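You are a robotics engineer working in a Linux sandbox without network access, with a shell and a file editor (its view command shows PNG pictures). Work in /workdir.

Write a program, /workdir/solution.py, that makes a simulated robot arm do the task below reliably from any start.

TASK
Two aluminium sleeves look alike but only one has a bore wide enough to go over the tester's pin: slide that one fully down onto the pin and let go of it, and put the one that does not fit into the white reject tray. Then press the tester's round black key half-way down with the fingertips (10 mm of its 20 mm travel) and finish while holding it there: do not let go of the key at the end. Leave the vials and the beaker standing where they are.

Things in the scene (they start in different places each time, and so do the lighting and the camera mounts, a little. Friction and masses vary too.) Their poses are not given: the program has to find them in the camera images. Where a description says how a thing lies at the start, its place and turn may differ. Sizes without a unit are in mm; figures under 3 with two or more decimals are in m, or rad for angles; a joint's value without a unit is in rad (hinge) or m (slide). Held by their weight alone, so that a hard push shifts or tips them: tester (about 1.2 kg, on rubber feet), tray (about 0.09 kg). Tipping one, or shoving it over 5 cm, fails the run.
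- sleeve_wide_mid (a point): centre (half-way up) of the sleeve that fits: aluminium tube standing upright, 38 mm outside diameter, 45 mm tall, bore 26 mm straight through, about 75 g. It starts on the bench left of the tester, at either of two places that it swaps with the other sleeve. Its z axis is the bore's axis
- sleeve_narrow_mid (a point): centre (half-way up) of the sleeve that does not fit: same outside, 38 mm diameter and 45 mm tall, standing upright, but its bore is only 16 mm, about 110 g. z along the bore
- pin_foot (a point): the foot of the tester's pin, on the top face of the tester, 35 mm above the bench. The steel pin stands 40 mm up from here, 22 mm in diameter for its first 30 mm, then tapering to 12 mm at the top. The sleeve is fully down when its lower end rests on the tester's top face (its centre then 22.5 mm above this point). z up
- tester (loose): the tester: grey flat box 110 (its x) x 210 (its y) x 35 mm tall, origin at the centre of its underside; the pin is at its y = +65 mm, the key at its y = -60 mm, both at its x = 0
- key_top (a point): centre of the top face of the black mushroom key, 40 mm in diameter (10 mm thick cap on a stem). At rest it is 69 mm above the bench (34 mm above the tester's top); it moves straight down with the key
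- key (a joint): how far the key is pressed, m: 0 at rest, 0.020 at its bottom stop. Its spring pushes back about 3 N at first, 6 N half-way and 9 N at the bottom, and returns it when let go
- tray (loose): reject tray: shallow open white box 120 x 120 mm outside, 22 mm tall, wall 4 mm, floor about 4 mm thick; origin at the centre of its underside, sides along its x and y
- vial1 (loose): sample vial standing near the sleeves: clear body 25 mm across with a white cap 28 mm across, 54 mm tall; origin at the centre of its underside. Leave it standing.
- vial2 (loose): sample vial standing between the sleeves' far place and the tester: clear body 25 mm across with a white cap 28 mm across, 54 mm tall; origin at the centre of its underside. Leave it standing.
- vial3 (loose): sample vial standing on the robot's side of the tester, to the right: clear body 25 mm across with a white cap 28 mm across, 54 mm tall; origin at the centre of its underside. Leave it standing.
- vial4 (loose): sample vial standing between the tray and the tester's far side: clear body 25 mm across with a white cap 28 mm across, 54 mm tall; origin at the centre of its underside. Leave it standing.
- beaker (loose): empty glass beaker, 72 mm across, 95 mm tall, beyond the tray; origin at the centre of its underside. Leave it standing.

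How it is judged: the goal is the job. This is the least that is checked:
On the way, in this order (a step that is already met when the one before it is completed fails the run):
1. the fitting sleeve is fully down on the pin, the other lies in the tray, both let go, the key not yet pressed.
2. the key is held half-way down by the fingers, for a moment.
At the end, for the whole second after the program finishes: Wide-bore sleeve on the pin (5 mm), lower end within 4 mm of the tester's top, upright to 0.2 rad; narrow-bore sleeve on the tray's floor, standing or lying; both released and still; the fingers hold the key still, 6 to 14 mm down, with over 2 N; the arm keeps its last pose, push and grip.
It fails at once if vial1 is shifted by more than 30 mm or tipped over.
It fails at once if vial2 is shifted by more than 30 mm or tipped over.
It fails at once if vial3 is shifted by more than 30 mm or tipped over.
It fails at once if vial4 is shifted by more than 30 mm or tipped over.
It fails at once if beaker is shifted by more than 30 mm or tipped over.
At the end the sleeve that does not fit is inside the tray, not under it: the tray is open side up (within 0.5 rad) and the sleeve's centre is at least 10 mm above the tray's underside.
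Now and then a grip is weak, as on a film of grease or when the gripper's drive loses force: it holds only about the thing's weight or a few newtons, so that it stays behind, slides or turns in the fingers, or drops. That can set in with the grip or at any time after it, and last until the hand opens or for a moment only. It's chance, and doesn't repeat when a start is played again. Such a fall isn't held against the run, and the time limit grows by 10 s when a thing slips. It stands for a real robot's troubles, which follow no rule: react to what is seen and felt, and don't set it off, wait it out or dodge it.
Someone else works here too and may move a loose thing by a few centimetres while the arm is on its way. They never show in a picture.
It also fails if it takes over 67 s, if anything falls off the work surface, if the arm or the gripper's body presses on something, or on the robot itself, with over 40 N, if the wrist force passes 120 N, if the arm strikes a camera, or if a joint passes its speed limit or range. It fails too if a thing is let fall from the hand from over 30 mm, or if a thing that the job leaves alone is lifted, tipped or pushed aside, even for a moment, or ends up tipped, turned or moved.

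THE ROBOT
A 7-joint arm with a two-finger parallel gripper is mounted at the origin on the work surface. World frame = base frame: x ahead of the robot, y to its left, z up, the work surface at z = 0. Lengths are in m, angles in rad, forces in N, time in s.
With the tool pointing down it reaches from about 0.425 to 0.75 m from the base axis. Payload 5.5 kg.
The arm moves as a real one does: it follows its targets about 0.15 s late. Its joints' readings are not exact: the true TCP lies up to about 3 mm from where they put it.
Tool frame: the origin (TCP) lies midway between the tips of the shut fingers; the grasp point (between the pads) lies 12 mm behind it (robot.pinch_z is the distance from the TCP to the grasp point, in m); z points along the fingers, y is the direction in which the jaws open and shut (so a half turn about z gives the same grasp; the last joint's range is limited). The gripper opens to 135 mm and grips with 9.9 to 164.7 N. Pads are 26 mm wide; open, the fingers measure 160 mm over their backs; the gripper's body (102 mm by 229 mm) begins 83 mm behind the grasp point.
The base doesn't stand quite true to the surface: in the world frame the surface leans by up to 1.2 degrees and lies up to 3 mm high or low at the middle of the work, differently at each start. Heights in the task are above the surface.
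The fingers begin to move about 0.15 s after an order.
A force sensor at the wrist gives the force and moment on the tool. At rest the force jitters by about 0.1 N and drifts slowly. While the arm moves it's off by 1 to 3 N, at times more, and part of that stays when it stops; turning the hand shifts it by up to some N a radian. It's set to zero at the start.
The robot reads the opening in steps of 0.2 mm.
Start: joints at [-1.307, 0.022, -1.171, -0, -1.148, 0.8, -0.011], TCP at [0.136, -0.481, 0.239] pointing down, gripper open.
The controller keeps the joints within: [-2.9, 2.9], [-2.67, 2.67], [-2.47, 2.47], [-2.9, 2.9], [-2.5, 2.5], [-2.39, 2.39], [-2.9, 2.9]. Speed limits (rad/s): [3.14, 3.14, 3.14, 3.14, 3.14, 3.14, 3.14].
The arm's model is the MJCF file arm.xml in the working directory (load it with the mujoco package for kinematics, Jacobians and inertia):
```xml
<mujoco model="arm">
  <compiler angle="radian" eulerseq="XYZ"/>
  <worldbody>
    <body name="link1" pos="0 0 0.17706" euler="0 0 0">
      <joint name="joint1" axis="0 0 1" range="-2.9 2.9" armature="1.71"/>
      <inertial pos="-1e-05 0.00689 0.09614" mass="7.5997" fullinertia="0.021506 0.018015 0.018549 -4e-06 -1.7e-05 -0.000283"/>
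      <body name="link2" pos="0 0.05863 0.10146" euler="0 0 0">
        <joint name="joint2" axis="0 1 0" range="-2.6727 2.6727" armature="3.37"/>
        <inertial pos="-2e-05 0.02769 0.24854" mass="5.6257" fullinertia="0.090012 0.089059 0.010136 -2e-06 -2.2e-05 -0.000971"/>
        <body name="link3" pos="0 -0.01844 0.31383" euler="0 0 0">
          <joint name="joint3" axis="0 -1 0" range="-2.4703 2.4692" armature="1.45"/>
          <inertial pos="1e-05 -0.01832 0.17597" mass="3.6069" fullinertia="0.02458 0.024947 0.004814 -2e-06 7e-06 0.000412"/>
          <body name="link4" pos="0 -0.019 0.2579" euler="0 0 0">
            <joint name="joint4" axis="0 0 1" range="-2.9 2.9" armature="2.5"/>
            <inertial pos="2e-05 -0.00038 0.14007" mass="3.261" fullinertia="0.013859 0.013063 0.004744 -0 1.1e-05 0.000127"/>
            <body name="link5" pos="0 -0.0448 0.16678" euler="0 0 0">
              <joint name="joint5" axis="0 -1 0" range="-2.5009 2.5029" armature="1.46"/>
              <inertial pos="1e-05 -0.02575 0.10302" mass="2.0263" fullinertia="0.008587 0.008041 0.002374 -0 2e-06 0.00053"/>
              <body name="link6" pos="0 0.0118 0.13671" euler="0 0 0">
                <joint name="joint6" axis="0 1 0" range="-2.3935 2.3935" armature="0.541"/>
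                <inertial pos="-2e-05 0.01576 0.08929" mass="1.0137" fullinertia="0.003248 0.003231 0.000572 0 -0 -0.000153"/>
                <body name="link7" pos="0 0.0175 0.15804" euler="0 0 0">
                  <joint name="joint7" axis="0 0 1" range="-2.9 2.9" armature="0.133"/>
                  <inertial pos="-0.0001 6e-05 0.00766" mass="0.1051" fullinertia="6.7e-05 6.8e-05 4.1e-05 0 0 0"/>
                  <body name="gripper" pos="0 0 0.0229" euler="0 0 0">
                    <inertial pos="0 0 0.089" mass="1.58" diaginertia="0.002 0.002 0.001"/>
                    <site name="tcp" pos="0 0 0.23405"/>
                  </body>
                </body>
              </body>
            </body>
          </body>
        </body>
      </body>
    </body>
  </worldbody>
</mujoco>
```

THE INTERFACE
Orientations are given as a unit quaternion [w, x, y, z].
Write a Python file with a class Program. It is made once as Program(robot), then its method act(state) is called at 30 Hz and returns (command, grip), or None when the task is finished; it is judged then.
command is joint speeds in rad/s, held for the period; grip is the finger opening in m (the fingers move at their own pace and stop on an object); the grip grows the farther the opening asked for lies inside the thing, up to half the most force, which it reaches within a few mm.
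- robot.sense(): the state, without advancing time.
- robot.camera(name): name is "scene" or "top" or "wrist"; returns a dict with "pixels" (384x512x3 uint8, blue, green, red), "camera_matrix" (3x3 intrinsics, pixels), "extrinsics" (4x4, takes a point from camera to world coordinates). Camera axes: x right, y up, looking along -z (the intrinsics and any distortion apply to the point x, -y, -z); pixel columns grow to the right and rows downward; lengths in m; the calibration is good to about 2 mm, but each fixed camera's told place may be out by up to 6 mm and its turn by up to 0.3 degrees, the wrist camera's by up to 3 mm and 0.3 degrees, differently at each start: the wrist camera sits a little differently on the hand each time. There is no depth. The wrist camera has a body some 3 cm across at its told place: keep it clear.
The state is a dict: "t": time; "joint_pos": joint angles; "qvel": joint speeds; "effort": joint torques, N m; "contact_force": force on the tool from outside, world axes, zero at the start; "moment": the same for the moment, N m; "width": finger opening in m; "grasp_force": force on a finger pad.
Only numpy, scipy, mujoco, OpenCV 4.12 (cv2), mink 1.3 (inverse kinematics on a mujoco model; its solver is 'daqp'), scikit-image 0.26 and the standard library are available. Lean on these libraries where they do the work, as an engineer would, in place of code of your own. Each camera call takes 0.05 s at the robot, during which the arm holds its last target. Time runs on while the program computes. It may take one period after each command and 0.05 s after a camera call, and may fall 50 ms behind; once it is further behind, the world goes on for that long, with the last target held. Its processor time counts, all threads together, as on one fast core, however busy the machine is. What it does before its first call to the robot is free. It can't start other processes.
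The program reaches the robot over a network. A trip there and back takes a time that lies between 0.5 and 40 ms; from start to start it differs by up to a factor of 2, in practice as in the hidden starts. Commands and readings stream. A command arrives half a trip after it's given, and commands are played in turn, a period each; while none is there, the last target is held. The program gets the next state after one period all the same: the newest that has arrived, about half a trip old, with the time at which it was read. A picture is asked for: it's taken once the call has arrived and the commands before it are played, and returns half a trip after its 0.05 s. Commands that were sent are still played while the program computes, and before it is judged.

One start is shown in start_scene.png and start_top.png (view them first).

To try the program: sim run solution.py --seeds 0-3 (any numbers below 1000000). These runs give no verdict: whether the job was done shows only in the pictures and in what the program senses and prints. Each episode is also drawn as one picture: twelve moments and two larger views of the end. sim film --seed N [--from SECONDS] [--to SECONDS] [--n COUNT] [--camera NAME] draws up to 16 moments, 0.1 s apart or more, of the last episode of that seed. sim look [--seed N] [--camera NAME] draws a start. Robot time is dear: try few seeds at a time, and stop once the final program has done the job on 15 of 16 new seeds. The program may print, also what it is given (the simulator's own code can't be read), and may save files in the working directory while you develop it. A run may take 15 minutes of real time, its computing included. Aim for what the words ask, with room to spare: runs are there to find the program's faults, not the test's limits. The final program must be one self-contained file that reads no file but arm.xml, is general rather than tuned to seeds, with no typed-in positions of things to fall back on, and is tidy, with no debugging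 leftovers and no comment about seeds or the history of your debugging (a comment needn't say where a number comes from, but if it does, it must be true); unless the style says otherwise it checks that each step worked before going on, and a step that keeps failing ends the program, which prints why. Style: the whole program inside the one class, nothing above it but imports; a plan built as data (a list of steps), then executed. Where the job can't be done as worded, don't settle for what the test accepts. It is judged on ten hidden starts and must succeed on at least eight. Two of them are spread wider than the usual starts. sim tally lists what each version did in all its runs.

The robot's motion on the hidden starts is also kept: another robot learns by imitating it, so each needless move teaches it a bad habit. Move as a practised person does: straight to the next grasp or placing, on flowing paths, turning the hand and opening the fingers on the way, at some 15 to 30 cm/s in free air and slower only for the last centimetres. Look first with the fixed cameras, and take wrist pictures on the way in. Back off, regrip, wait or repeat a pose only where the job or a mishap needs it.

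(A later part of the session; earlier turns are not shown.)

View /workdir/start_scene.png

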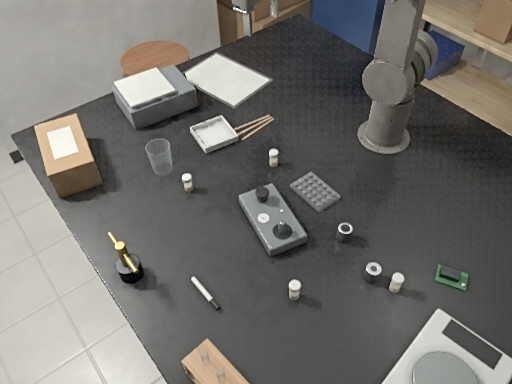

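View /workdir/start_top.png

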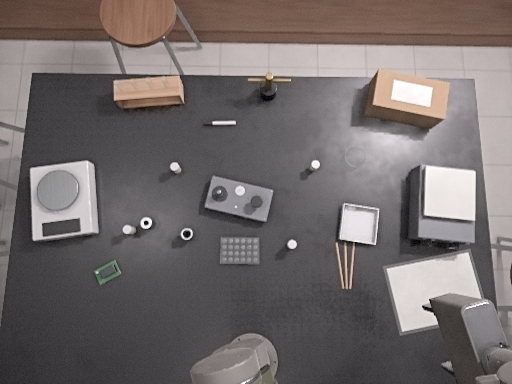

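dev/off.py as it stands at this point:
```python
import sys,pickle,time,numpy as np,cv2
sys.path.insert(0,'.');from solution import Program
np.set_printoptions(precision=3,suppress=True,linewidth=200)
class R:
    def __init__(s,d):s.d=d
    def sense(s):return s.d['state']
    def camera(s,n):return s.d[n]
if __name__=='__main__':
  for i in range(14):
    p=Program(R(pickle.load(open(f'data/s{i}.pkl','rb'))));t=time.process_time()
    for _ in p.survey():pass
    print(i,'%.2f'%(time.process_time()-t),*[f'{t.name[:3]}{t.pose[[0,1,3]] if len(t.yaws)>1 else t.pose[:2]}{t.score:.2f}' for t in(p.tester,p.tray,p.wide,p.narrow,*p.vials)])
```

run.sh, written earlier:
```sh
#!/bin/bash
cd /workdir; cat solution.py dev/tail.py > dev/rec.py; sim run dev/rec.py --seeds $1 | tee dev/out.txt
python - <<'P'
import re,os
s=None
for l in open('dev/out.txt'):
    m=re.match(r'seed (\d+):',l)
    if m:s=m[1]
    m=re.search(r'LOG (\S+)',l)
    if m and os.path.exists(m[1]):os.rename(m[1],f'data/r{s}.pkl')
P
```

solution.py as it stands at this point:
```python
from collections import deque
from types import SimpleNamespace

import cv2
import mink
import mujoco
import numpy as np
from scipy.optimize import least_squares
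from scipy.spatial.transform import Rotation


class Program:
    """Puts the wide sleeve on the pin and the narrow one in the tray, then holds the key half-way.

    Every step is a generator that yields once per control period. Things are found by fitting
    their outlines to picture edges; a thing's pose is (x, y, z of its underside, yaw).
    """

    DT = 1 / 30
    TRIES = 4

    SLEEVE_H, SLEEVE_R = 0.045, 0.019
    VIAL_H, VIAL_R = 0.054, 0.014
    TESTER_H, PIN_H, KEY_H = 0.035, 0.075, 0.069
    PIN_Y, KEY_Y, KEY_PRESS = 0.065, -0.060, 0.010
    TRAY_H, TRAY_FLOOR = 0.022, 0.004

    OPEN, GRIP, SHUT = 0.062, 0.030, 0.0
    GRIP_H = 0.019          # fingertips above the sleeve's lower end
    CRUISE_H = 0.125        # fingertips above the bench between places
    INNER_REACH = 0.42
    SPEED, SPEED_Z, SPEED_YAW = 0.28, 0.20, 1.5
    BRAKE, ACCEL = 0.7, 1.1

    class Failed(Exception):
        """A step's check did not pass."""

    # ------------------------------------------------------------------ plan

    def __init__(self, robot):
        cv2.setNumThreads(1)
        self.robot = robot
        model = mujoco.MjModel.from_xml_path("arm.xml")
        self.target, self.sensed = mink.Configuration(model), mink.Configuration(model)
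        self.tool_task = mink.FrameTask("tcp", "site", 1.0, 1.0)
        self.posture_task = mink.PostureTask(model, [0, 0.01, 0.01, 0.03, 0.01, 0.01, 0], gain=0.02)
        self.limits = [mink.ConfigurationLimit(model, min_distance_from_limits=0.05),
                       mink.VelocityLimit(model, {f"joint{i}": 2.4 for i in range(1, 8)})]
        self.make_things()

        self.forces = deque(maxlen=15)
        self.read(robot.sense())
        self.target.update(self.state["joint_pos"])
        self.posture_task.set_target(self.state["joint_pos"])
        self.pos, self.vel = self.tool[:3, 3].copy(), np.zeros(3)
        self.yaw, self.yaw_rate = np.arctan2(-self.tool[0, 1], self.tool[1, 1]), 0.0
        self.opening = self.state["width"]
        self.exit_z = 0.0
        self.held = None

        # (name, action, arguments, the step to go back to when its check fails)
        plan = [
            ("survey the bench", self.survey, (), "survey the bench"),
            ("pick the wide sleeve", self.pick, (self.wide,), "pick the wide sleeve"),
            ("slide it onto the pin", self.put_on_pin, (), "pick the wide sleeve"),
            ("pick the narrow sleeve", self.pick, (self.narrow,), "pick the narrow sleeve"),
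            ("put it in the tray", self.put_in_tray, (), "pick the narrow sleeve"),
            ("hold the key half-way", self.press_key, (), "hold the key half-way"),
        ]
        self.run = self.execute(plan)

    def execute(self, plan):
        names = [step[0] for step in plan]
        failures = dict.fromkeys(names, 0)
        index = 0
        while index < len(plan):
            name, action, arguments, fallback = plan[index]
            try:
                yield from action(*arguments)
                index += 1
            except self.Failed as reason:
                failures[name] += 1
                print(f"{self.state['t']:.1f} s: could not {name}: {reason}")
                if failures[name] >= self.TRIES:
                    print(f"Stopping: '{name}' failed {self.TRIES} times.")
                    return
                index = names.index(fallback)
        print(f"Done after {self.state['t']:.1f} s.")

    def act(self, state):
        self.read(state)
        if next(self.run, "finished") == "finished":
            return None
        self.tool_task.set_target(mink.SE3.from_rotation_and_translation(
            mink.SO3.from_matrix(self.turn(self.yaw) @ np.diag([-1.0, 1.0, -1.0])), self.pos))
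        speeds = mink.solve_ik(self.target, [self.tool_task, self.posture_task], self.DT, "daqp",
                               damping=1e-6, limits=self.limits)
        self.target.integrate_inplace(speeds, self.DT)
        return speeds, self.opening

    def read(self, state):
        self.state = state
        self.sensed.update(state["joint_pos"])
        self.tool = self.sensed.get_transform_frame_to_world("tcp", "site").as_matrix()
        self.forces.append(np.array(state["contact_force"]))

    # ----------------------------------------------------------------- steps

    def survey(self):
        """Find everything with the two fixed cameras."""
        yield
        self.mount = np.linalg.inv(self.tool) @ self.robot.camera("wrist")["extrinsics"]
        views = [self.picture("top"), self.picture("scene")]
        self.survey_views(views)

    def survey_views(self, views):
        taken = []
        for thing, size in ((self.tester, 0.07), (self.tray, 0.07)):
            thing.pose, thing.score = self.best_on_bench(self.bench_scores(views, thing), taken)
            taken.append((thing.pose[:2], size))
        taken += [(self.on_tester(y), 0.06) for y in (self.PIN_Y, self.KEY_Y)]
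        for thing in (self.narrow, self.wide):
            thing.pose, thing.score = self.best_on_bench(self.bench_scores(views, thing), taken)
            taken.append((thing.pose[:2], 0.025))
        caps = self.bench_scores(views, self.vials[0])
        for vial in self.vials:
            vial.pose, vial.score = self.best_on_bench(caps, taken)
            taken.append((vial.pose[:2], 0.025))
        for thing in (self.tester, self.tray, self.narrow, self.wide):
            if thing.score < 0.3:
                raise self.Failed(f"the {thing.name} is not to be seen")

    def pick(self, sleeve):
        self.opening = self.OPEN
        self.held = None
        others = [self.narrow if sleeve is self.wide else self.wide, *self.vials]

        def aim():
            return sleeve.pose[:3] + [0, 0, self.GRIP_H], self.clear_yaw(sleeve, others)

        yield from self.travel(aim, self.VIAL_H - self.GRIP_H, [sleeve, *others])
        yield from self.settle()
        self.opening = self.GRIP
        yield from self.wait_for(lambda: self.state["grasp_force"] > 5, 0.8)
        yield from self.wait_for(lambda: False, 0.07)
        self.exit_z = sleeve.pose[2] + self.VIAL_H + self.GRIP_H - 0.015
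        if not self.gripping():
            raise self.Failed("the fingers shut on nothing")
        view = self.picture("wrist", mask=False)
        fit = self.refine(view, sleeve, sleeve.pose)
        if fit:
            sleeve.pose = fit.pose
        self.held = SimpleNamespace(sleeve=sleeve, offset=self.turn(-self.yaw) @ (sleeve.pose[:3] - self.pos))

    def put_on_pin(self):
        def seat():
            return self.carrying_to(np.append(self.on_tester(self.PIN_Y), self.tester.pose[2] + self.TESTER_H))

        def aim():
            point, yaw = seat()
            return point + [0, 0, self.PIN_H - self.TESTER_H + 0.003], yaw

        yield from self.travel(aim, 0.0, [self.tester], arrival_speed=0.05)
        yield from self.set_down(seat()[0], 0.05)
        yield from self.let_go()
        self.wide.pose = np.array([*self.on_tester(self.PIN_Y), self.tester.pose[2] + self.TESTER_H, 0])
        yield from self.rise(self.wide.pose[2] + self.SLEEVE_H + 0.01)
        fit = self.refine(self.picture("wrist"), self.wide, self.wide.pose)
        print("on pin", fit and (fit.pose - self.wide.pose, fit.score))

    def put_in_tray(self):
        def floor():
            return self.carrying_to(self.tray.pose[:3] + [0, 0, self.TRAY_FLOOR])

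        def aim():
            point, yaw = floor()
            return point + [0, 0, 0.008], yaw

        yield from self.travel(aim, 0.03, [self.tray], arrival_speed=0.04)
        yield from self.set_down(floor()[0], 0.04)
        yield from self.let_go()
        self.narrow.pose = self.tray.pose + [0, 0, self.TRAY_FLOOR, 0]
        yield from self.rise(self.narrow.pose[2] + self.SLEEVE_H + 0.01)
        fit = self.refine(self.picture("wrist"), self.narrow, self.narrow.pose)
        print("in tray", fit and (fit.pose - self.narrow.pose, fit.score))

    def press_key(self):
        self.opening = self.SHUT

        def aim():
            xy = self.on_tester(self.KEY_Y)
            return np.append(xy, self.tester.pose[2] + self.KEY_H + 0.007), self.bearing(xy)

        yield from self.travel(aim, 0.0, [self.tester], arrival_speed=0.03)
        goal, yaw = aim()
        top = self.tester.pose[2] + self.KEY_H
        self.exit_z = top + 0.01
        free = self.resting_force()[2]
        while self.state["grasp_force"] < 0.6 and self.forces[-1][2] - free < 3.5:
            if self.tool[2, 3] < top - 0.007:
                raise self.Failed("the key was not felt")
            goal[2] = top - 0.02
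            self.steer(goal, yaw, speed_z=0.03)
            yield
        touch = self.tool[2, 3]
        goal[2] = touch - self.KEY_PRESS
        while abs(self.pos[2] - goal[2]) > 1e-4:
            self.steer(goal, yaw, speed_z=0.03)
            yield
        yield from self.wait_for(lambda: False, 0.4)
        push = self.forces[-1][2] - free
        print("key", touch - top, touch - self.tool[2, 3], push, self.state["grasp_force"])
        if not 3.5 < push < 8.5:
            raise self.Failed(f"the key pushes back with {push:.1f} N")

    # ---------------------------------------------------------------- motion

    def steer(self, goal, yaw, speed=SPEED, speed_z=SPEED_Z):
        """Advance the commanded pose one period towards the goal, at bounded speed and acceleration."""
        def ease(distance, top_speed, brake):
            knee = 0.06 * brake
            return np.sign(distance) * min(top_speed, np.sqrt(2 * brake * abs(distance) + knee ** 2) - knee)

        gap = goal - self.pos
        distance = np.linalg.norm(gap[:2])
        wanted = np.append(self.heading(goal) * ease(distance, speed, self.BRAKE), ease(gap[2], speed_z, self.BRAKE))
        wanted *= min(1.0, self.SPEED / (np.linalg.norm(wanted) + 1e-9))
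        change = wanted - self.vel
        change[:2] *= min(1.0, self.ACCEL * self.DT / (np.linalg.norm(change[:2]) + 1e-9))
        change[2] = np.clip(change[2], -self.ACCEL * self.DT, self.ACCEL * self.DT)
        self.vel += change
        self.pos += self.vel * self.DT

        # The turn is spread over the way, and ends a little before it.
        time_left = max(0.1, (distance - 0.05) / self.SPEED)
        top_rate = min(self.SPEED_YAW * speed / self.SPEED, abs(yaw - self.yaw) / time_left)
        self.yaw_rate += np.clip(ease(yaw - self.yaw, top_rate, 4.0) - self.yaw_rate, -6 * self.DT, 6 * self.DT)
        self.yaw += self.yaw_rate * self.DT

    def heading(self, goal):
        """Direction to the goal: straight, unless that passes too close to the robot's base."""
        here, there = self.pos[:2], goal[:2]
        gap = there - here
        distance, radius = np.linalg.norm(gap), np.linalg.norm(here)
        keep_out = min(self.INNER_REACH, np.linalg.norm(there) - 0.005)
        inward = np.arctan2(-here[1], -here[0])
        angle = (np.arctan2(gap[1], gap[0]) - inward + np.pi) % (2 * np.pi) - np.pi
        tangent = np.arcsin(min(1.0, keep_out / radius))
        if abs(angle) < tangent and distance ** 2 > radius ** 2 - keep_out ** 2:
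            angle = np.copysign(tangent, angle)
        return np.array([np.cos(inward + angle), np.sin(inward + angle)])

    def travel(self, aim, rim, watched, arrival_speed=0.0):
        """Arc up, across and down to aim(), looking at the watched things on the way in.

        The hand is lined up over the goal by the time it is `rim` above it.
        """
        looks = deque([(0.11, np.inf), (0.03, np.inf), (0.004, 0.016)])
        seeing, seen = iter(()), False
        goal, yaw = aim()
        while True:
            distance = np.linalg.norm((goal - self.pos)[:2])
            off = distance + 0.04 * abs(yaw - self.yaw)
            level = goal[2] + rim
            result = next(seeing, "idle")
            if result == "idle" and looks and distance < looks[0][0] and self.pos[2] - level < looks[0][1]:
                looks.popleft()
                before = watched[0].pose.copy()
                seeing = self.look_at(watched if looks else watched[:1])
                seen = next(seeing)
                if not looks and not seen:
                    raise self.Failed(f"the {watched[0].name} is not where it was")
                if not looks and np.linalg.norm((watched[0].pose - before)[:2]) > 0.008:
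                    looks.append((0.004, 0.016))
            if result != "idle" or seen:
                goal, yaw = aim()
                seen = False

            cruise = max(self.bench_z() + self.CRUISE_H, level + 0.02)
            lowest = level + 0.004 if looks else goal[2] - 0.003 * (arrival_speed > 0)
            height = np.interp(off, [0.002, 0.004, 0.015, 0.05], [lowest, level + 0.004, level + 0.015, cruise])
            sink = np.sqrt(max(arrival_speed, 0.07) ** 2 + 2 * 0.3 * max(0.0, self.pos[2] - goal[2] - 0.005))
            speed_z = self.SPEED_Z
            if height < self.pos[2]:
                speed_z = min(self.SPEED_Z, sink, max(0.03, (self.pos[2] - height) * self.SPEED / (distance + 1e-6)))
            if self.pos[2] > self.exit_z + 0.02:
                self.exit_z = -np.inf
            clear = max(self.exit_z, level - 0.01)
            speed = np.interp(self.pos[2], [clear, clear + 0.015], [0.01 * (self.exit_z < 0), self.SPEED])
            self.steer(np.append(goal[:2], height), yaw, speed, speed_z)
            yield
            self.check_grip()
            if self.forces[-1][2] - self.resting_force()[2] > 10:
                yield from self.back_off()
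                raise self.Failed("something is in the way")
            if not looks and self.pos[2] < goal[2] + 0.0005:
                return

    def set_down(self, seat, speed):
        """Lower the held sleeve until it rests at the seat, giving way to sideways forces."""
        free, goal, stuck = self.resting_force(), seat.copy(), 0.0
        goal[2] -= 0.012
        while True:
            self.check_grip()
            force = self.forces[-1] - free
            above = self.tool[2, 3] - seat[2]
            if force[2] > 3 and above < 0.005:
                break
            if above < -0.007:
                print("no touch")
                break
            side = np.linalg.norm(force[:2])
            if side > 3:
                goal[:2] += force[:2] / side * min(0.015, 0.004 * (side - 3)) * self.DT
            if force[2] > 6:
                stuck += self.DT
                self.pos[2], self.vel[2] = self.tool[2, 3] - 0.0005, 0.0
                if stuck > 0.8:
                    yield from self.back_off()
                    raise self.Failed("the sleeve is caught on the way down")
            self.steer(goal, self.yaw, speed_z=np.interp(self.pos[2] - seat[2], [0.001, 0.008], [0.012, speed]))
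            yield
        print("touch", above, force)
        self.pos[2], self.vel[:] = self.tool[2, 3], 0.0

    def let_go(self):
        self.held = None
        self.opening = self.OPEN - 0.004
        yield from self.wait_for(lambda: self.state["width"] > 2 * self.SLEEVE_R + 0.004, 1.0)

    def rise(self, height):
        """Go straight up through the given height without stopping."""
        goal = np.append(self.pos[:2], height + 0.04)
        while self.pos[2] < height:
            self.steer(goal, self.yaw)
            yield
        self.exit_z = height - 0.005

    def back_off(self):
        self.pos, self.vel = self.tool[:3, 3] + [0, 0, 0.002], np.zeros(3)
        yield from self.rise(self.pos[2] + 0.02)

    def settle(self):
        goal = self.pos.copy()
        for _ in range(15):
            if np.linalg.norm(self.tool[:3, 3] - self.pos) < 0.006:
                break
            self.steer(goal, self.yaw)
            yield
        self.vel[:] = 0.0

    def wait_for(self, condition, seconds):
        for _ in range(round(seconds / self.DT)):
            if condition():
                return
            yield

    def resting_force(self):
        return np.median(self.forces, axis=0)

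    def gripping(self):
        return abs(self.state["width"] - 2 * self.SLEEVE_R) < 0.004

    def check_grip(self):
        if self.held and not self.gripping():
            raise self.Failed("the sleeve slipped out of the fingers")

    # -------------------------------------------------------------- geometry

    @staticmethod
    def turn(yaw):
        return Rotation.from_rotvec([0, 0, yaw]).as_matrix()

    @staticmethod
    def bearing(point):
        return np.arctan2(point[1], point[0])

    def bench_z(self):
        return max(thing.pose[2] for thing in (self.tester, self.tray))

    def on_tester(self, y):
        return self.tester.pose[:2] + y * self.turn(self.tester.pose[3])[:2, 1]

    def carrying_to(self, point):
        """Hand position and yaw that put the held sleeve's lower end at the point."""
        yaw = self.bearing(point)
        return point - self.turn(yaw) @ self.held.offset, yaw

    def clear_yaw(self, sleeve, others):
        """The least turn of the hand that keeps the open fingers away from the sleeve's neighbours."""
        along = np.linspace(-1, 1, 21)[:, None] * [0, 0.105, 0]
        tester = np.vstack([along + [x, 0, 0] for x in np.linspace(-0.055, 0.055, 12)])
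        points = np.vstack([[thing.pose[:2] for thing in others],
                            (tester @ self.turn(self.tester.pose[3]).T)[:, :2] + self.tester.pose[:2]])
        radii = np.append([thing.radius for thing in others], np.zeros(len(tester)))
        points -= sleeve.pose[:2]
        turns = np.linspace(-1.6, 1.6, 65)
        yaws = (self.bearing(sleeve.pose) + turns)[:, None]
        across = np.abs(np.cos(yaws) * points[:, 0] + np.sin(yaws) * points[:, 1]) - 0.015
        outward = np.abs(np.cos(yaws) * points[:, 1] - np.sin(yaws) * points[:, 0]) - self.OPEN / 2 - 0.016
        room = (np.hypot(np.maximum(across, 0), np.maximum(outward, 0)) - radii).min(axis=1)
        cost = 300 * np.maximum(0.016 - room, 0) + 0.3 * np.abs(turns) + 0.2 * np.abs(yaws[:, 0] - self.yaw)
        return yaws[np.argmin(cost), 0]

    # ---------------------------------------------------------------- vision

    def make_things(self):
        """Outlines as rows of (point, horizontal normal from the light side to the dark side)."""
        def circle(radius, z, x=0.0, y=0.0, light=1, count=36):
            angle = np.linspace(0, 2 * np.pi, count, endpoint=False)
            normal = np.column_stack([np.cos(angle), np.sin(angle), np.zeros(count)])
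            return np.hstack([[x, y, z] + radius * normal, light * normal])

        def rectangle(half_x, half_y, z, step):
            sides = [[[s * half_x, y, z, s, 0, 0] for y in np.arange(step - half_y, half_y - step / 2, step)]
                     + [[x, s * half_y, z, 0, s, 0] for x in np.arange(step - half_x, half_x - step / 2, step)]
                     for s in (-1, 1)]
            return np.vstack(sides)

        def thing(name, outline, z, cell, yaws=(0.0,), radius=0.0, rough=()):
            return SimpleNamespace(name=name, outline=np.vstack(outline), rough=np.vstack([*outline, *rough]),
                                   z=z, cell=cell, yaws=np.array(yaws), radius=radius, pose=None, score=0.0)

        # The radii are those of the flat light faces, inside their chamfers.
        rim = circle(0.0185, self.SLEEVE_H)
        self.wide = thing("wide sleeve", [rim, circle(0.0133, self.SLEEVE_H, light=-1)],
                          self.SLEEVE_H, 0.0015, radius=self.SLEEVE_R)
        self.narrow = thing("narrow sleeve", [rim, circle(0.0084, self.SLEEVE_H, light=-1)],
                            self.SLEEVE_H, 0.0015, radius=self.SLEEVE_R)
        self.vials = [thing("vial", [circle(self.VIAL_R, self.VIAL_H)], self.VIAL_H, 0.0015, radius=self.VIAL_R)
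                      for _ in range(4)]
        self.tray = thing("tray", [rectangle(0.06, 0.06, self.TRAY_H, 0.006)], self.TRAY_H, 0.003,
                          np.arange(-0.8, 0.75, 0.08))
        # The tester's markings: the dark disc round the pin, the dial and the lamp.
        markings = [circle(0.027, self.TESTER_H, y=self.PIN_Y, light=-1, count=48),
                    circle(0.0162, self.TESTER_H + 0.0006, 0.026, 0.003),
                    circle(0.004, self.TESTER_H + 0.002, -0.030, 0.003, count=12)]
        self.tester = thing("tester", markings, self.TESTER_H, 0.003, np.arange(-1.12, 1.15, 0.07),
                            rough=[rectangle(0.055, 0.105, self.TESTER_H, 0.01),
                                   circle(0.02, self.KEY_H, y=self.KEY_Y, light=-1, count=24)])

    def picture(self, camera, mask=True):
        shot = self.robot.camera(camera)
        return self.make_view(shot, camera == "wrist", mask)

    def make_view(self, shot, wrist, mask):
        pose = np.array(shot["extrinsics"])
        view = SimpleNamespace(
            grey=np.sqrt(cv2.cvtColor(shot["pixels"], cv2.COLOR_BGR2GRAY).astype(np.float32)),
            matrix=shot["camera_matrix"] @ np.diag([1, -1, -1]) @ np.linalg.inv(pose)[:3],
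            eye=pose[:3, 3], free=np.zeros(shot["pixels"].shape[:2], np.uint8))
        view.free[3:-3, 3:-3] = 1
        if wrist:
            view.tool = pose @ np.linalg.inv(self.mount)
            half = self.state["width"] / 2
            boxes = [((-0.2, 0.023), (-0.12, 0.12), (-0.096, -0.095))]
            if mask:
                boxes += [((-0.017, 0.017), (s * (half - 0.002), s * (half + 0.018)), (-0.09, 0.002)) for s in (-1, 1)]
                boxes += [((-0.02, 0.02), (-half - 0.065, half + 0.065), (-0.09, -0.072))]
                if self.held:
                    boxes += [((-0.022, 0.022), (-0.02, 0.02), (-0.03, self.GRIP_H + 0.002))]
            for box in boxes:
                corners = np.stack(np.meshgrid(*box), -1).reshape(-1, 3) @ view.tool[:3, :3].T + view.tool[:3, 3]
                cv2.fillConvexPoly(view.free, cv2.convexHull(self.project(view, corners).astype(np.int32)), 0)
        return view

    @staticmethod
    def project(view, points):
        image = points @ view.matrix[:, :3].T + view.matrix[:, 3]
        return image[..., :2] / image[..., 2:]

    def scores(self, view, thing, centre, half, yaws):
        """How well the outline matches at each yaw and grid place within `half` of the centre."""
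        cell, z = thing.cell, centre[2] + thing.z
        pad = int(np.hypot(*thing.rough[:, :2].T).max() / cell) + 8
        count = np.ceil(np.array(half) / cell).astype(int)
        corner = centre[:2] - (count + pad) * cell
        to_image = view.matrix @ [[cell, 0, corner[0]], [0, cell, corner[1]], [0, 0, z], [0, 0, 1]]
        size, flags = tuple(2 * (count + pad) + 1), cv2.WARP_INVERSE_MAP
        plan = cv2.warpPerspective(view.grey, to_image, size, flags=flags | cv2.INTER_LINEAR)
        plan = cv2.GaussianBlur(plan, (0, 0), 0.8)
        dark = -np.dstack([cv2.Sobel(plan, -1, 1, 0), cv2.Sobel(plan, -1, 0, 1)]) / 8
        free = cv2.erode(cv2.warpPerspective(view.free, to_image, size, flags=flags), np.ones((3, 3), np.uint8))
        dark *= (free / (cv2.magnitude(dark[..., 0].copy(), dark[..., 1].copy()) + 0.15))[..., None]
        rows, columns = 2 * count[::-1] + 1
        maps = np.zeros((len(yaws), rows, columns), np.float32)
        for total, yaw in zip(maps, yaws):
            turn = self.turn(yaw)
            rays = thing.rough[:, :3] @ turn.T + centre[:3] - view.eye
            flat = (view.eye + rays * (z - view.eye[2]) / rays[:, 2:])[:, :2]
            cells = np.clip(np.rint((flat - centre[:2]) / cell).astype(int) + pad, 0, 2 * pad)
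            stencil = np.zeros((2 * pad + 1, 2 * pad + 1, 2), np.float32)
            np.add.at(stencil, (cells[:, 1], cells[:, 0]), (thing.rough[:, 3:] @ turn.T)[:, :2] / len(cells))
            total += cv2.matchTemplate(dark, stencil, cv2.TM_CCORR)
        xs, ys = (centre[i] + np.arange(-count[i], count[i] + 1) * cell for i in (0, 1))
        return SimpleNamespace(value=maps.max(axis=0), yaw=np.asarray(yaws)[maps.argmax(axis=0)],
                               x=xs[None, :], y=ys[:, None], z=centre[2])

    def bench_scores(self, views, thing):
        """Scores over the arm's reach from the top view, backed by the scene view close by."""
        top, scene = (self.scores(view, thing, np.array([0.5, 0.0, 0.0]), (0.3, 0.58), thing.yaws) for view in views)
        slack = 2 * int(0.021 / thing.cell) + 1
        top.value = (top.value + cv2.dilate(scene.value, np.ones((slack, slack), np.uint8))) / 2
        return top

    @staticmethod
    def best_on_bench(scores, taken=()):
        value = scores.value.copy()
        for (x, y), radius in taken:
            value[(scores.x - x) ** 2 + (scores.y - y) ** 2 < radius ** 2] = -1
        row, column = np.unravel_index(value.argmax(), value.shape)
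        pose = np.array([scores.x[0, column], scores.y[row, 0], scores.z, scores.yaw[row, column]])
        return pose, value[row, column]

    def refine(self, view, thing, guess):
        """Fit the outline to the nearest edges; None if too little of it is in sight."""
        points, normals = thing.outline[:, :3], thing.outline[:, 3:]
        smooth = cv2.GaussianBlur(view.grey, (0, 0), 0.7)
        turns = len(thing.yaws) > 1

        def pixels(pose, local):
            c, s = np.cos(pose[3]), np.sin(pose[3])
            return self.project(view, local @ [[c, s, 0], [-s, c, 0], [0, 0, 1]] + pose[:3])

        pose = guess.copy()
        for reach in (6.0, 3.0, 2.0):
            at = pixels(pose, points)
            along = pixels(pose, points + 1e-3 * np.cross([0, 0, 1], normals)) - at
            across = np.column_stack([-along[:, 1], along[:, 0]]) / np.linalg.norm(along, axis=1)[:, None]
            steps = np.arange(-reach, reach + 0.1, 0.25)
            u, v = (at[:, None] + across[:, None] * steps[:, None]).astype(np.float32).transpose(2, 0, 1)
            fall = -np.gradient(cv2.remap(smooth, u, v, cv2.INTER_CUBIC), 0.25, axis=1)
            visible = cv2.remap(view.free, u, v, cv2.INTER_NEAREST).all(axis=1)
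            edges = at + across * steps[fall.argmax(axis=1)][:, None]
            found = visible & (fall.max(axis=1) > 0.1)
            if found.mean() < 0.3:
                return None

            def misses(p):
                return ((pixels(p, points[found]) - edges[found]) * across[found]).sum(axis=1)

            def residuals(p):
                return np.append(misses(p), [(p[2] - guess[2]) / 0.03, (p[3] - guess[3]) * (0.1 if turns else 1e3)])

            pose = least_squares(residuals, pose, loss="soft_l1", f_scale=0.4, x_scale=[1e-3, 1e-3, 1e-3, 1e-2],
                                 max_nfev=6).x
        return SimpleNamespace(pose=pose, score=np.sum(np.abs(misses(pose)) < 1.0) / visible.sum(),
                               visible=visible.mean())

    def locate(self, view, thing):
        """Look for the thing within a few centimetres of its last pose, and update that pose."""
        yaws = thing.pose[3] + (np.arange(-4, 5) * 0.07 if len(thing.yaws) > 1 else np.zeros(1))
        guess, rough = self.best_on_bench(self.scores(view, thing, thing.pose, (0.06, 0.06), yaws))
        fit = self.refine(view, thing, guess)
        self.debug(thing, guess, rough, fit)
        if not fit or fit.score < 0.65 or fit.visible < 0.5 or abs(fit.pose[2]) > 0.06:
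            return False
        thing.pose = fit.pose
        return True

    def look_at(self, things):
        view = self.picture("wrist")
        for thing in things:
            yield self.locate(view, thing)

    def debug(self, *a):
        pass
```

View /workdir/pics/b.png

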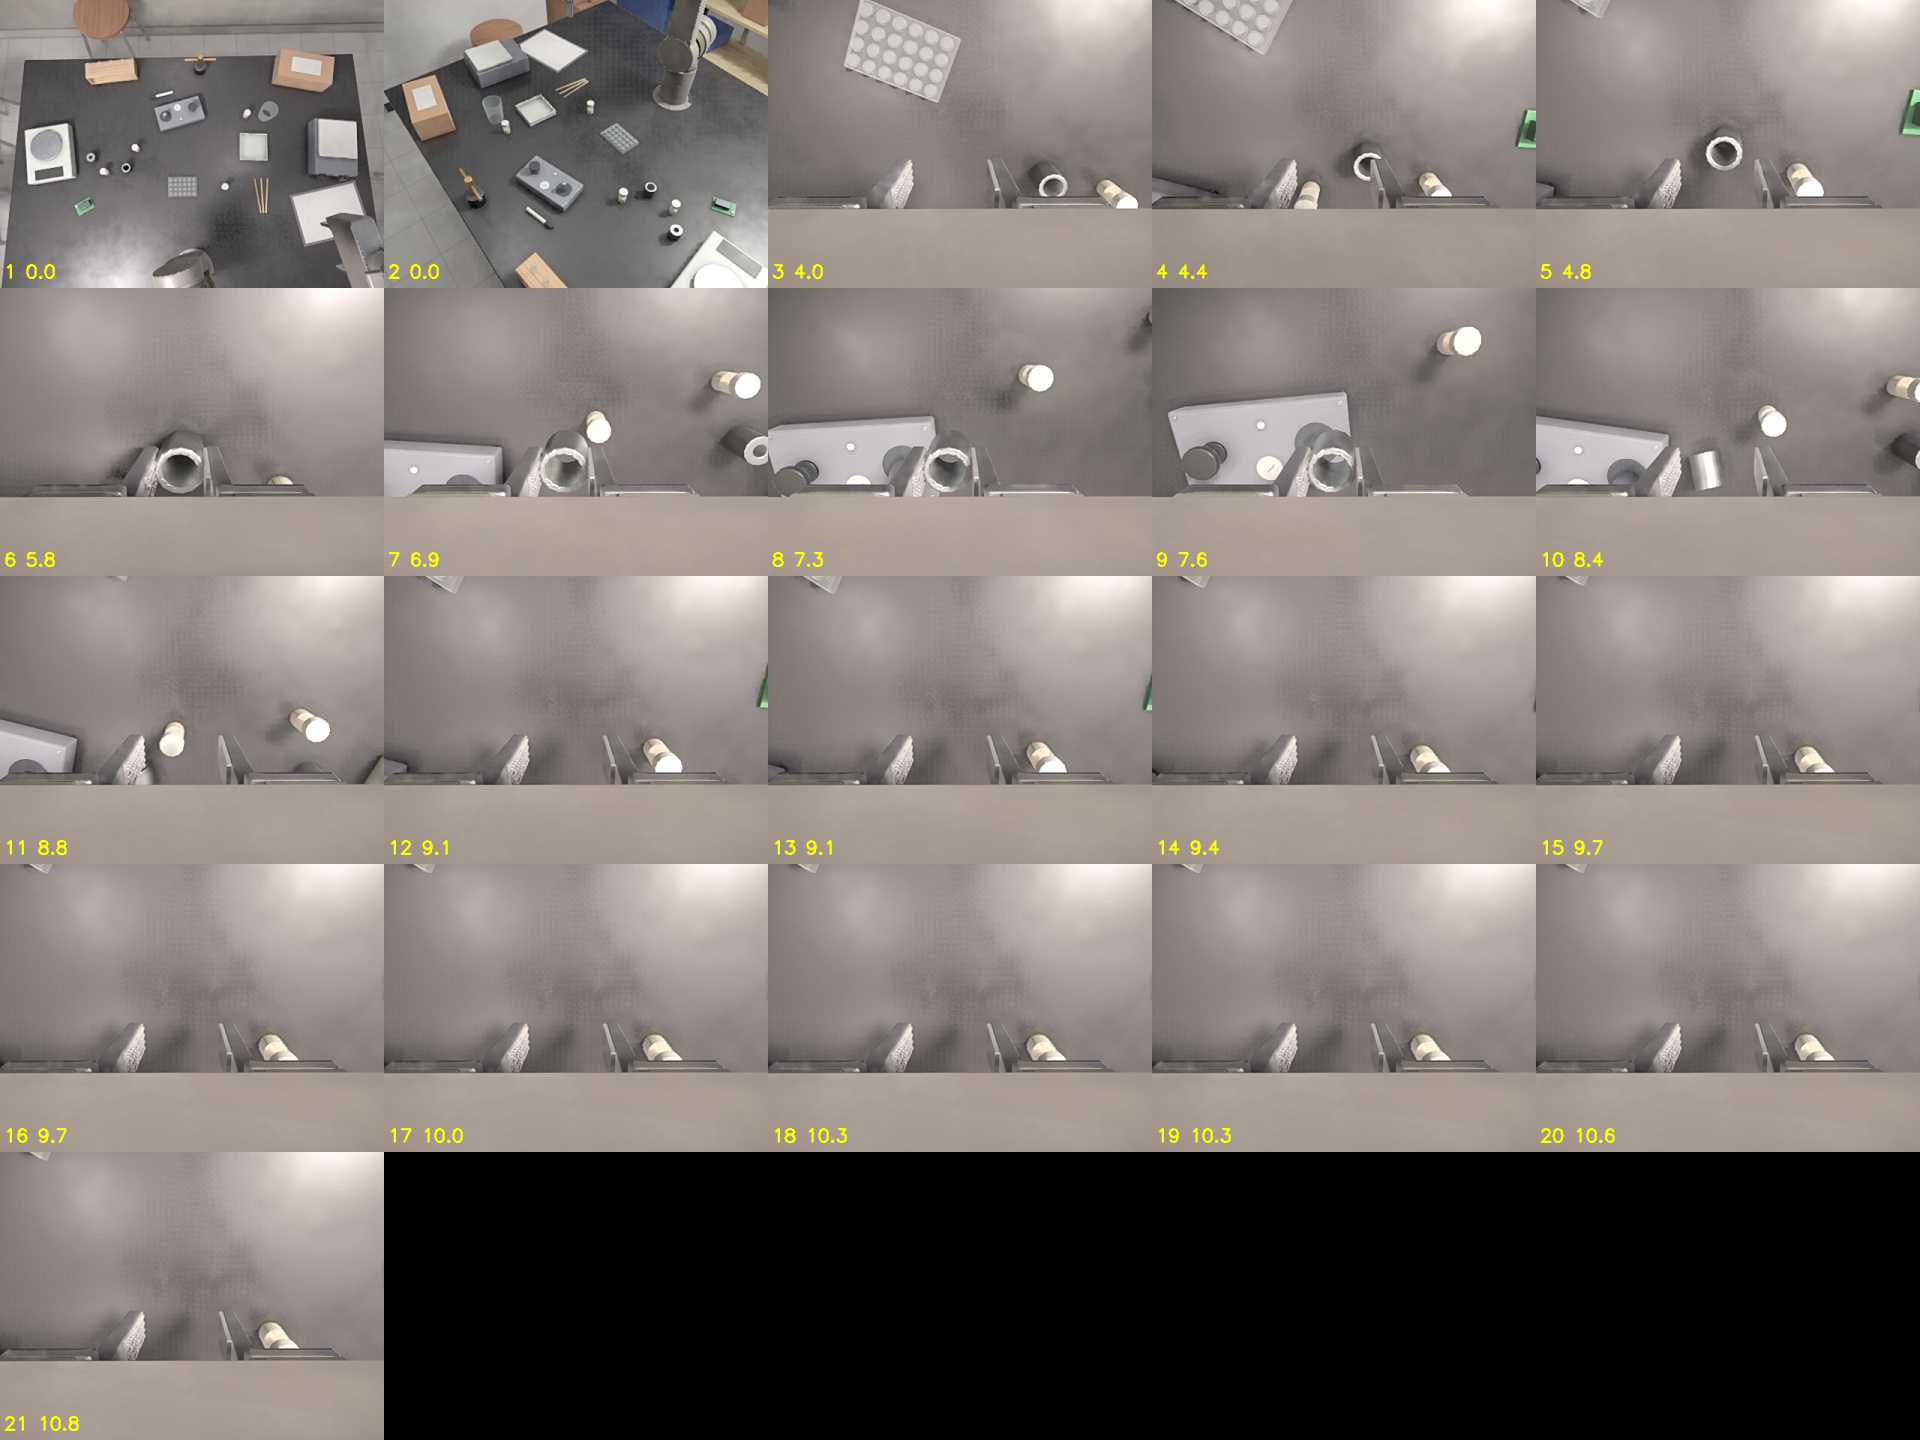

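```bash
cd /workdir; cp data/r1.pkl data/drop1.pkl; python - <<'E'
s=open('solution.py').read()
def rep(a,b,new):
    global s
    i=s.index(a);j=s.index(b,i);s=s[:i]+new+s[j:]
rep('        looks = deque(','            cruise = max','''        seeing, glances, last_look, misses, confirmed = iter(()), 0, -np.inf, 0, False
        goal, yaw = aim()
        while True:
            distance = np.linalg.norm((goal - self.pos)[:2])
            level = goal[2] + rim
            if next(seeing, "idle") != "idle":
                goal, yaw = aim()
            elif not confirmed and distance < 0.15 and self.state["t"] > last_look + 0.3:
                final = distance < 0.004 and self.pos[2] < level + 0.016
                if final or (glances < 2 and distance > 0.02 and self.in_sight(watched[0]) > 0.7):
                    before = watched[0].pose.copy()
                    seeing = self.look_at(watched)
                    seen = next(seeing)
                    glances, last_look, misses = glances + 1, self.state["t"], misses + (final and not seen)
                    if misses >= 3:
                        raise self.Failed(f"the {watched[0].name} is not where it was")
                    confirmed = final and seen and np.linalg.norm((watched[0].pose - before)[:2]) < 0.016
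                    goal, yaw = aim()

            off = np.linalg.norm((goal - self.pos)[:2]) + 0.04 * abs(yaw - self.yaw)
''')
s=s.replace("lowest = level + 0.004 if looks else goal[2] - 0.003 * (arrival_speed > 0)","lowest = goal[2] - 0.003 * (arrival_speed > 0) if confirmed else level + 0.004")
s=s.replace("if not looks and self.pos[2] <","if confirmed and self.pos[2] <")
rep('    def make_things','    @staticmethod\n    def project','''    def make_things(self):
        """Outlines are rows of a point, the horizontal normal from its light side to its dark side,
        and how much lower the edge shows when its wall faces the camera (NaN: not usable then)."""
        def circle(radius, z, x=0.0, y=0.0, light=1, count=36, wall=0.0):
            angle = np.linspace(0, 2 * np.pi, count, endpoint=False)
            normal = np.column_stack([np.cos(angle), np.sin(angle), np.zeros(count)])
            return np.column_stack([[x, y, z] + radius * normal, light * normal, np.full(count, wall)])

        def rectangle(half_x, half_y, z, step, wall):
            xs, ys = (np.arange(step - half, half - step / 2, step) for half in (half_x, half_y))
            return np.vstack([[[s * half_x, y, z, s, 0, 0, wall] for y in ys]
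                              + [[x, s * half_y, z, 0, s, 0, wall] for x in xs] for s in (-1, 1)])

        def thing(name, outline, z, cell, radius, yaws=(0.0,), rough=()):
            return SimpleNamespace(name=name, outline=np.vstack(outline), rough=np.vstack([*outline, *rough]),
                                   z=z, cell=cell, radius=radius, yaws=np.array(yaws), pose=None, close_seen=False)

        # A sleeve's radii are those of its light end face, inside the chamfers.
        rim = circle(0.0185, self.SLEEVE_H)
        self.wide, self.narrow = (
            thing(name, [rim, circle(bore, self.SLEEVE_H, light=-1)], self.SLEEVE_H, 0.0015, self.SLEEVE_R)
            for name, bore in (("wide sleeve", 0.0133), ("narrow sleeve", 0.0084)))
        self.vials = [thing("vial", [circle(self.VIAL_R, self.VIAL_H, wall=0.008)], self.VIAL_H, 0.0015, self.VIAL_R)
                      for _ in range(4)]
        self.tray = thing("tray", [rectangle(0.06, 0.06, self.TRAY_H, 0.006, self.TRAY_H)], self.TRAY_H, 0.004,
                          0.06, np.arange(-0.8, 0.75, 0.1))
        # The tester: the dark disc round the pin, the dial, the lamp and the edge of the top face.
        self.tester = thing("tester", [circle(0.027, self.TESTER_H, y=self.PIN_Y, light=-1, count=60),
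                                       circle(0.0162, self.TESTER_H + 0.0006, 0.026, 0.003),
                                       circle(0.004, self.TESTER_H + 0.002, -0.030, 0.003, count=12),
                                       rectangle(0.055, 0.105, self.TESTER_H - 0.002, 0.015, np.nan)],
                            self.TESTER_H, 0.004, 0.055, np.arange(-1.12, 1.15, 0.08),
                            rough=[circle(0.02, self.KEY_H, y=self.KEY_Y, light=-1, count=24)])
        self.things = [self.tester, self.tray, self.wide, self.narrow, *self.vials]

    def edges(self, view, outline, pose):
        """World points and normals of the outline's edges as they show from the view."""
        turn = self.turn(pose[3])
        points, normals = outline[:, :3] @ turn.T + pose[:3], outline[:, 3:6] @ turn.T
        points[:, 2] -= np.where(np.sum((view.eye - points) * normals, axis=1) > 0, outline[:, 6], 0.0)
        usable = np.isfinite(points[:, 2])
        return points[usable], normals[usable]

    def picture(self, camera, mask=True):
        shot = self.robot.camera(camera)
        view = self.make_view(shot, np.array(shot["extrinsics"]), camera == "wrist", mask)
        view.grey = np.sqrt(cv2.cvtColor(shot["pixels"], cv2.COLOR_BGR2GRAY).astype(np.float32))
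        return view

    def make_view(self, shot, pose, wrist, mask=True):
        """A camera's projection, and the part of its picture that the hand leaves free."""
        view = SimpleNamespace(matrix=shot["camera_matrix"] @ np.diag([1, -1, -1]) @ np.linalg.inv(pose)[:3],
                               eye=pose[:3, 3], free=np.zeros(shot["pixels"].shape[:2], np.uint8))
        view.free[3:-3, 3:-3] = 1
        if wrist:
            view.tool = pose @ np.linalg.inv(self.mount)
            half = self.state["width"] / 2
            boxes = [((-0.2, 0.022), (-0.12, 0.12), (-0.096, -0.095))]
            if mask:
                boxes += [((-0.016, 0.016), (s * (half - 0.002), s * (half + 0.016)), (-0.09, 0.001)) for s in (-1, 1)]
                boxes += [((-0.017, 0.017), (-half - 0.06, half + 0.06), (-0.09, -0.075))]
                if self.held:
                    boxes += [((-0.021, 0.021), (-0.019, 0.019), (-0.03, self.GRIP_H))]
            for box in boxes:
                corners = np.stack(np.meshgrid(*box), -1).reshape(-1, 3) @ view.tool[:3, :3].T + view.tool[:3, 3]
                cv2.fillConvexPoly(view.free, cv2.convexHull(self.project(view, corners).astype(np.int32)), 0)
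        return view

    def in_sight(self, thing):
        """The share of the thing's outline that a wrist picture taken now would show."""
        view = self.make_view(self.wrist_shot, self.tool @ self.mount, True)
        u, v = self.project(view, self.edges(view, thing.outline, thing.pose)[0]).astype(np.float32).T[:, None]
        return cv2.remap(view.free, u, v, cv2.INTER_NEAREST).mean()

''')
s=s.replace('''        self.mount = np.linalg.inv(self.tool) @ self.robot.camera("wrist")["extrinsics"]''','''        self.wrist_shot = self.robot.camera("wrist")
        self.mount = np.linalg.inv(self.tool) @ self.wrist_shot["extrinsics"]''')
s=s.replace('''            turn = self.turn(yaw)
            rays = thing.rough[:, :3] @ turn.T + centre[:3] - view.eye
''','''            points, normals = self.edges(view, thing.rough, np.append(centre[:3], yaw))
            rays = points - view.eye
''').replace("(thing.rough[:, 3:] @ turn.T)[:, :2] / len(cells)","normals[:, :2] / len(cells)")
s=s.replace('''        points, normals = thing.outline[:, :3], thing.outline[:, 3:]
''','''        points, normals = self.edges(view, thing.outline, guess)
        points, normals = (points - guess[:3]) @ self.turn(guess[3]), normals @ self.turn(guess[3])
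''').replace("if found.mean() < 0.3:","if found.mean() < 0.25:")
rep('    def locate','    def debug','''    def locate(self, view, thing):
        """Look for the thing within a few centimetres of its last pose, and update that pose."""
        yaws = thing.pose[3] + (np.arange(-5, 6) * 0.07 if len(thing.yaws) > 1 else np.zeros(1))
        taken = [(other.pose[:2], 0.02) for other in self.things if other is not thing]
        guess, rough = self.best_on_bench(self.scores(view, thing, thing.pose, (0.06, 0.06), yaws), taken)
        fit = self.refine(view, thing, guess)
        self.debug(thing, guess, rough, fit)
        if not fit or fit.score < 0.65 or fit.visible < 0.4 or abs(fit.pose[2] - guess[2]) > 0.022:
            return False
        # A small first correction is the fixed cameras' error, which the neighbours share.
        shift = fit.pose[:3] - thing.pose[:3]
        if not thing.close_seen and np.linalg.norm(shift[:2]) < 0.018:
            for other in self.things:
                if not other.close_seen and np.linalg.norm((other.pose - fit.pose)[:2]) < 0.15:
                    other.pose[:3] += shift
        thing.pose, thing.close_seen = fit.pose, True
        return True

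    def look_at(self, things):
        """Take a wrist picture and locate one thing per period: the first, then its close neighbours."""
        view = self.picture("wrist")
        for thing in things:
            if np.linalg.norm((thing.pose - things[0].pose)[:2]) < 0.13:
                yield self.locate(view, thing)

''')
s=s.replace('''        self.opening = self.OPEN
        self.held = None
        others = [self.narrow if sleeve is self.wide else self.wide, *self.vials]
''','''        if self.held and self.gripping():
            return
        self.opening = self.OPEN
        self.held = None
        others = [self.narrow, *self.vials] if sleeve is self.wide else self.vials
''')
open('solution.py','w').write(s)
E
python dev/off.py | cut -c1-130; dev/run.sh 1-6
```

```text
0 0.64 tes[ 0.54   0.072 -0.32 ]0.77 tra[ 0.544 -0.348  0.1  ]0.89 wid[0.497 0.396]0.91 nar[0.394 0.195]0.89 via[ 0.395 -0.129]0.8
1 0.66 tes[0.672 0.056 0.24 ]0.76 tra[ 0.512 -0.272 -0.   ]0.90 wid[0.426 0.291]0.91 nar[0.474 0.447]0.90 via[ 0.338 -0.134]0.87 v
2 0.66 tes[ 0.64 -0.04 -0.24]0.78 tra[ 0.436 -0.184 -0.3  ]0.91 wid[0.53  0.366]0.90 nar[0.411 0.358]0.89 via[0.548 0.201]0.85 via
3 0.63 tes[ 0.552 -0.112  0.08 ]0.80 tra[ 0.444 -0.352 -0.2  ]0.91 wid[0.466 0.43 ]0.90 nar[0.388 0.312]0.90 via[0.407 0.41 ]0.86 
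4 0.64 tes[ 0.56  -0.024 -0.24 ]0.79 tra[ 0.548 -0.32  -0.2  ]0.87 wid[0.376 0.363]0.87 nar[0.53 0.42]0.90 via[ 0.335 -0.178]0.88 
5 0.62 tes[0.596 0.008 0.24 ]0.77 tra[ 0.448 -0.28  -0.3  ]0.91 wid[0.405 0.321]0.90 nar[0.62  0.348]0.90 via[0.611 0.255]0.85 via
6 0.63 tes[ 0.576 -0.032 -0.08 ]0.78 tra[ 0.56  -0.408 -0.1  ]0.89 wid[0.466 0.443]0.89 nar[0.545 0.143]0.89 via[ 0.388 -0.144]0.8
7 0.62 tes[ 0.684  0.012 -0.16 ]0.74 tra[ 0.552 -0.268  0.2  ]0.91 wid[0.34  0.255]0.89 nar[0.44  0.312]0.89 via[0.435 0.413]0.85 
8 0.64 tes[0.512 0.088 0.16 ]0.67 tra[ 0.476 -0.316 -0.1  ]0.85 wid[0.533 0.267]0.90 nar[0.434 0.236]0.90 via[ 0.621 -0.267]0.86 v
9 0.64 tes[0.628 0.012 0.16 ]0.77 tra[ 0.536 -0.24   0.2  ]0.87 wid[0.56  0.314]0.90 nar[0.343 0.303]0.88 via[ 0.408 -0.113]0.87 v
10 0.64 tes[ 0.608  0.028 -0.24 ]0.76 tra[ 0.524 -0.264  0.2  ]0.89 wid[0.411 0.263]0.89 nar[0.542 0.395]0.90 via[ 0.368 -0.15 ]0.
11 0.64 tes[ 0.568 -0.02  -0.08 ]0.77 tra[ 0.464 -0.384 -0.1  ]0.89 wid[0.516 0.279]0.89 nar[0.537 0.42 ]0.91 via[ 0.347 -0.165]0.
12 0.62 tes[ 0.628  0.164 -0.16 ]0.74 tra[ 0.452 -0.328 -0.2  ]0.85 wid[0.5   0.298]0.89 nar[0.644 0.326]0.91 via[ 0.394 -0.119]0.
13 0.64 tes[ 0.556 -0.088  0.   ]0.78 tra[ 0.396 -0.192 -0.2  ]0.88 wid[0.561 0.292]0.90 nar[0.506 0.352]0.89 via[0.592 0.221]0.85
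seed 1: ran (23.26 s, 0.62 s of it while the program computed)
  peaks (forces smoothed over 0.04 s; joint_speed as a share of its limit): {'wrist_N': 8.46, 'joint_speed': 0.21}
  printed:
    5.8 s: could not slide it onto the pin: the sleeve slipped out of the fingers
    touch -0.00036969566003931115 [-0.781   0.4007  4.3978]
    on pin (array([-0.0001,  0.    , -0.0012, -0.    ]), np.float64(0.7076923076923077))
    touch -0.0012573706148288968 [-0.6385 -0.1218  3.8912]
    in tray (array([ 0.0023, -0.0017, -0.0091,  0.    ]), np.float64(0.359375))
    key 0.0006493028253284072 0.009072749823295256 5.562411066972493 2.6678229023333344
    Done after 22.0 s.
    LOG data/run_13556614_7549.pkl
seed 2: ran (21.17 s, 0.62 s of it while the program computed)
  peaks (forces smoothed over 0.04 s; joint_speed as a share of its limit): {'wrist_N': 14.36, 'joint_speed': 0.21}; upsets: ['sleeve_wide was moved 19 mm at 4.0 s']
  printed:
    touch 0.001687015276831412 [-0.0091  0.0195  8.5269]
    on pin (array([ 0.0009,  0.0001, -0.0017,  0.    ]), np.float64(0.7076923076923077))
    touch -0.002045005418387747 [-1.2109  0.0046 10.155 ]
    in tray (array([ 0.0021, -0.0018, -0.0094, -0.    ]), np.float64(0.5692307692307692))
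    key -0.0004621800607540333 0.00904308958749575 5.238573610048641 2.683235867266376
    Done after 19.9 s.
    LOG data/run_13554501_7550.pkl
seed 3: ran (22.85 s, 0.59 s of it while the program computed)
  peaks (forces smoothed over 0.04 s; joint_speed as a share of its limit): {'wrist_N': 14.9, 'joint_speed': 0.21}; upsets: ['sleeve_wide was moved 25 mm at 3.8 s']
  printed:
    touch -0.002096199296859752 [-1.239   0.4998 10.227 ]
    on pin (array([ 0.0012, -0.0003, -0.0043, -0.    ]), np.float64(0.703125))
    touch -0.0009341249031756121 [-0.2756  0.6111  9.8657]
    in tray (array([ 0.0022, -0.0033, -0.012 ,  0.    ]), np.float64(0.359375))
    key -0.0018444016308213212 0.009116764204099681 5.6077406961734155 2.7396804387535667
    Done after 21.5 s.
    LOG data/run_13554071_7551.pkl
seed 4: ran (22.37 s, 0.64 s of it while the program computed)
  peaks (forces smoothed over 0.04 s; joint_speed as a share of its limit): {'wrist_N': 12.61, 'joint_speed': 0.21}
  printed:
    touch -0.004843055793257792 [-1.9698  0.148   9.9173]
    on pin (array([-0.0002,  0.0004, -0.0053, -0.    ]), np.float64(0.609375))
    touch -0.0017070780914519995 [-1.6823  0.2778 10.5664]
    in tray (array([ 0.0017, -0.0021, -0.0092,  0.    ]), np.float64(0.49230769230769234))
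    key 0.004107696929906923 0.009034874337029652 5.106908161177664 2.7055589803148905
    Done after 21.1 s.
    LOG data/run_13551210_7552.pkl
seed 5: ran (23.12 s, 0.57 s of it while the program computed)
  peaks (forces smoothed over 0.04 s; joint_speed as a share of its limit): {'wrist_N': 11.5, 'joint_speed': 0.21}
  printed:
    6.0 s: could not slide it onto the pin: the sleeve slipped out of the fingers
    touch -0.0028508241709961427 [-0.1806  0.4294  8.3223]
    on pin (array([-0.0017,  0.0003,  0.0005,  0.    ]), np.float64(0.765625))
    touch -0.0018459419011455924 [0.9658 0.3965 6.9552]
    in tray (array([ 0.0005, -0.0009, -0.005 ,  0.    ]), np.float64(0.65625))
    key -0.0001027871461299068 0.009085492961699276 5.64191360003611 2.7535121574431054
    Done after 21.8 s.
    LOG data/run_13584768_10954.pkl
seed 6: ran (20.96 s, 0.58 s of it while the program computed)
  peaks (forces smoothed over 0.04 s; joint_speed as a share of its limit): {'wrist_N': 11.47, 'joint_speed': 0.21}
  printed:
    touch -0.0024501266805727062 [-1.3424  1.6737  8.1247]
    on pin (array([-0.    ,  0.0001, -0.0036, -0.    ]), np.float64(0.796875))
    touch -0.0012232610663167817 [-0.5892  1.6297 10.5368]
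    in tray (array([ 0.0015, -0.0008, -0.007 ,  0.    ]), np.float64(0.5538461538461539))
    key -0.0023331647727416055 0.009038181845517662 5.811237001900284 2.760421407128888
    Done after 19.7 s.
    LOG data/run_13574648_11522.pkl
seed 1 drawn, picture: /workdir/pics/film_25_1.png
seed 2 drawn, picture: /workdir/pics/film_25_2.png
seed 3 drawn, picture: /workdir/pics/film_25_3.png
seed 4 drawn, picture: /workdir/pics/film_25_4.png
seed 5 drawn, picture: /workdir/pics/film_25_5.png
seed 6 drawn, picture: /workdir/pics/film_25_6.png
6 run
```

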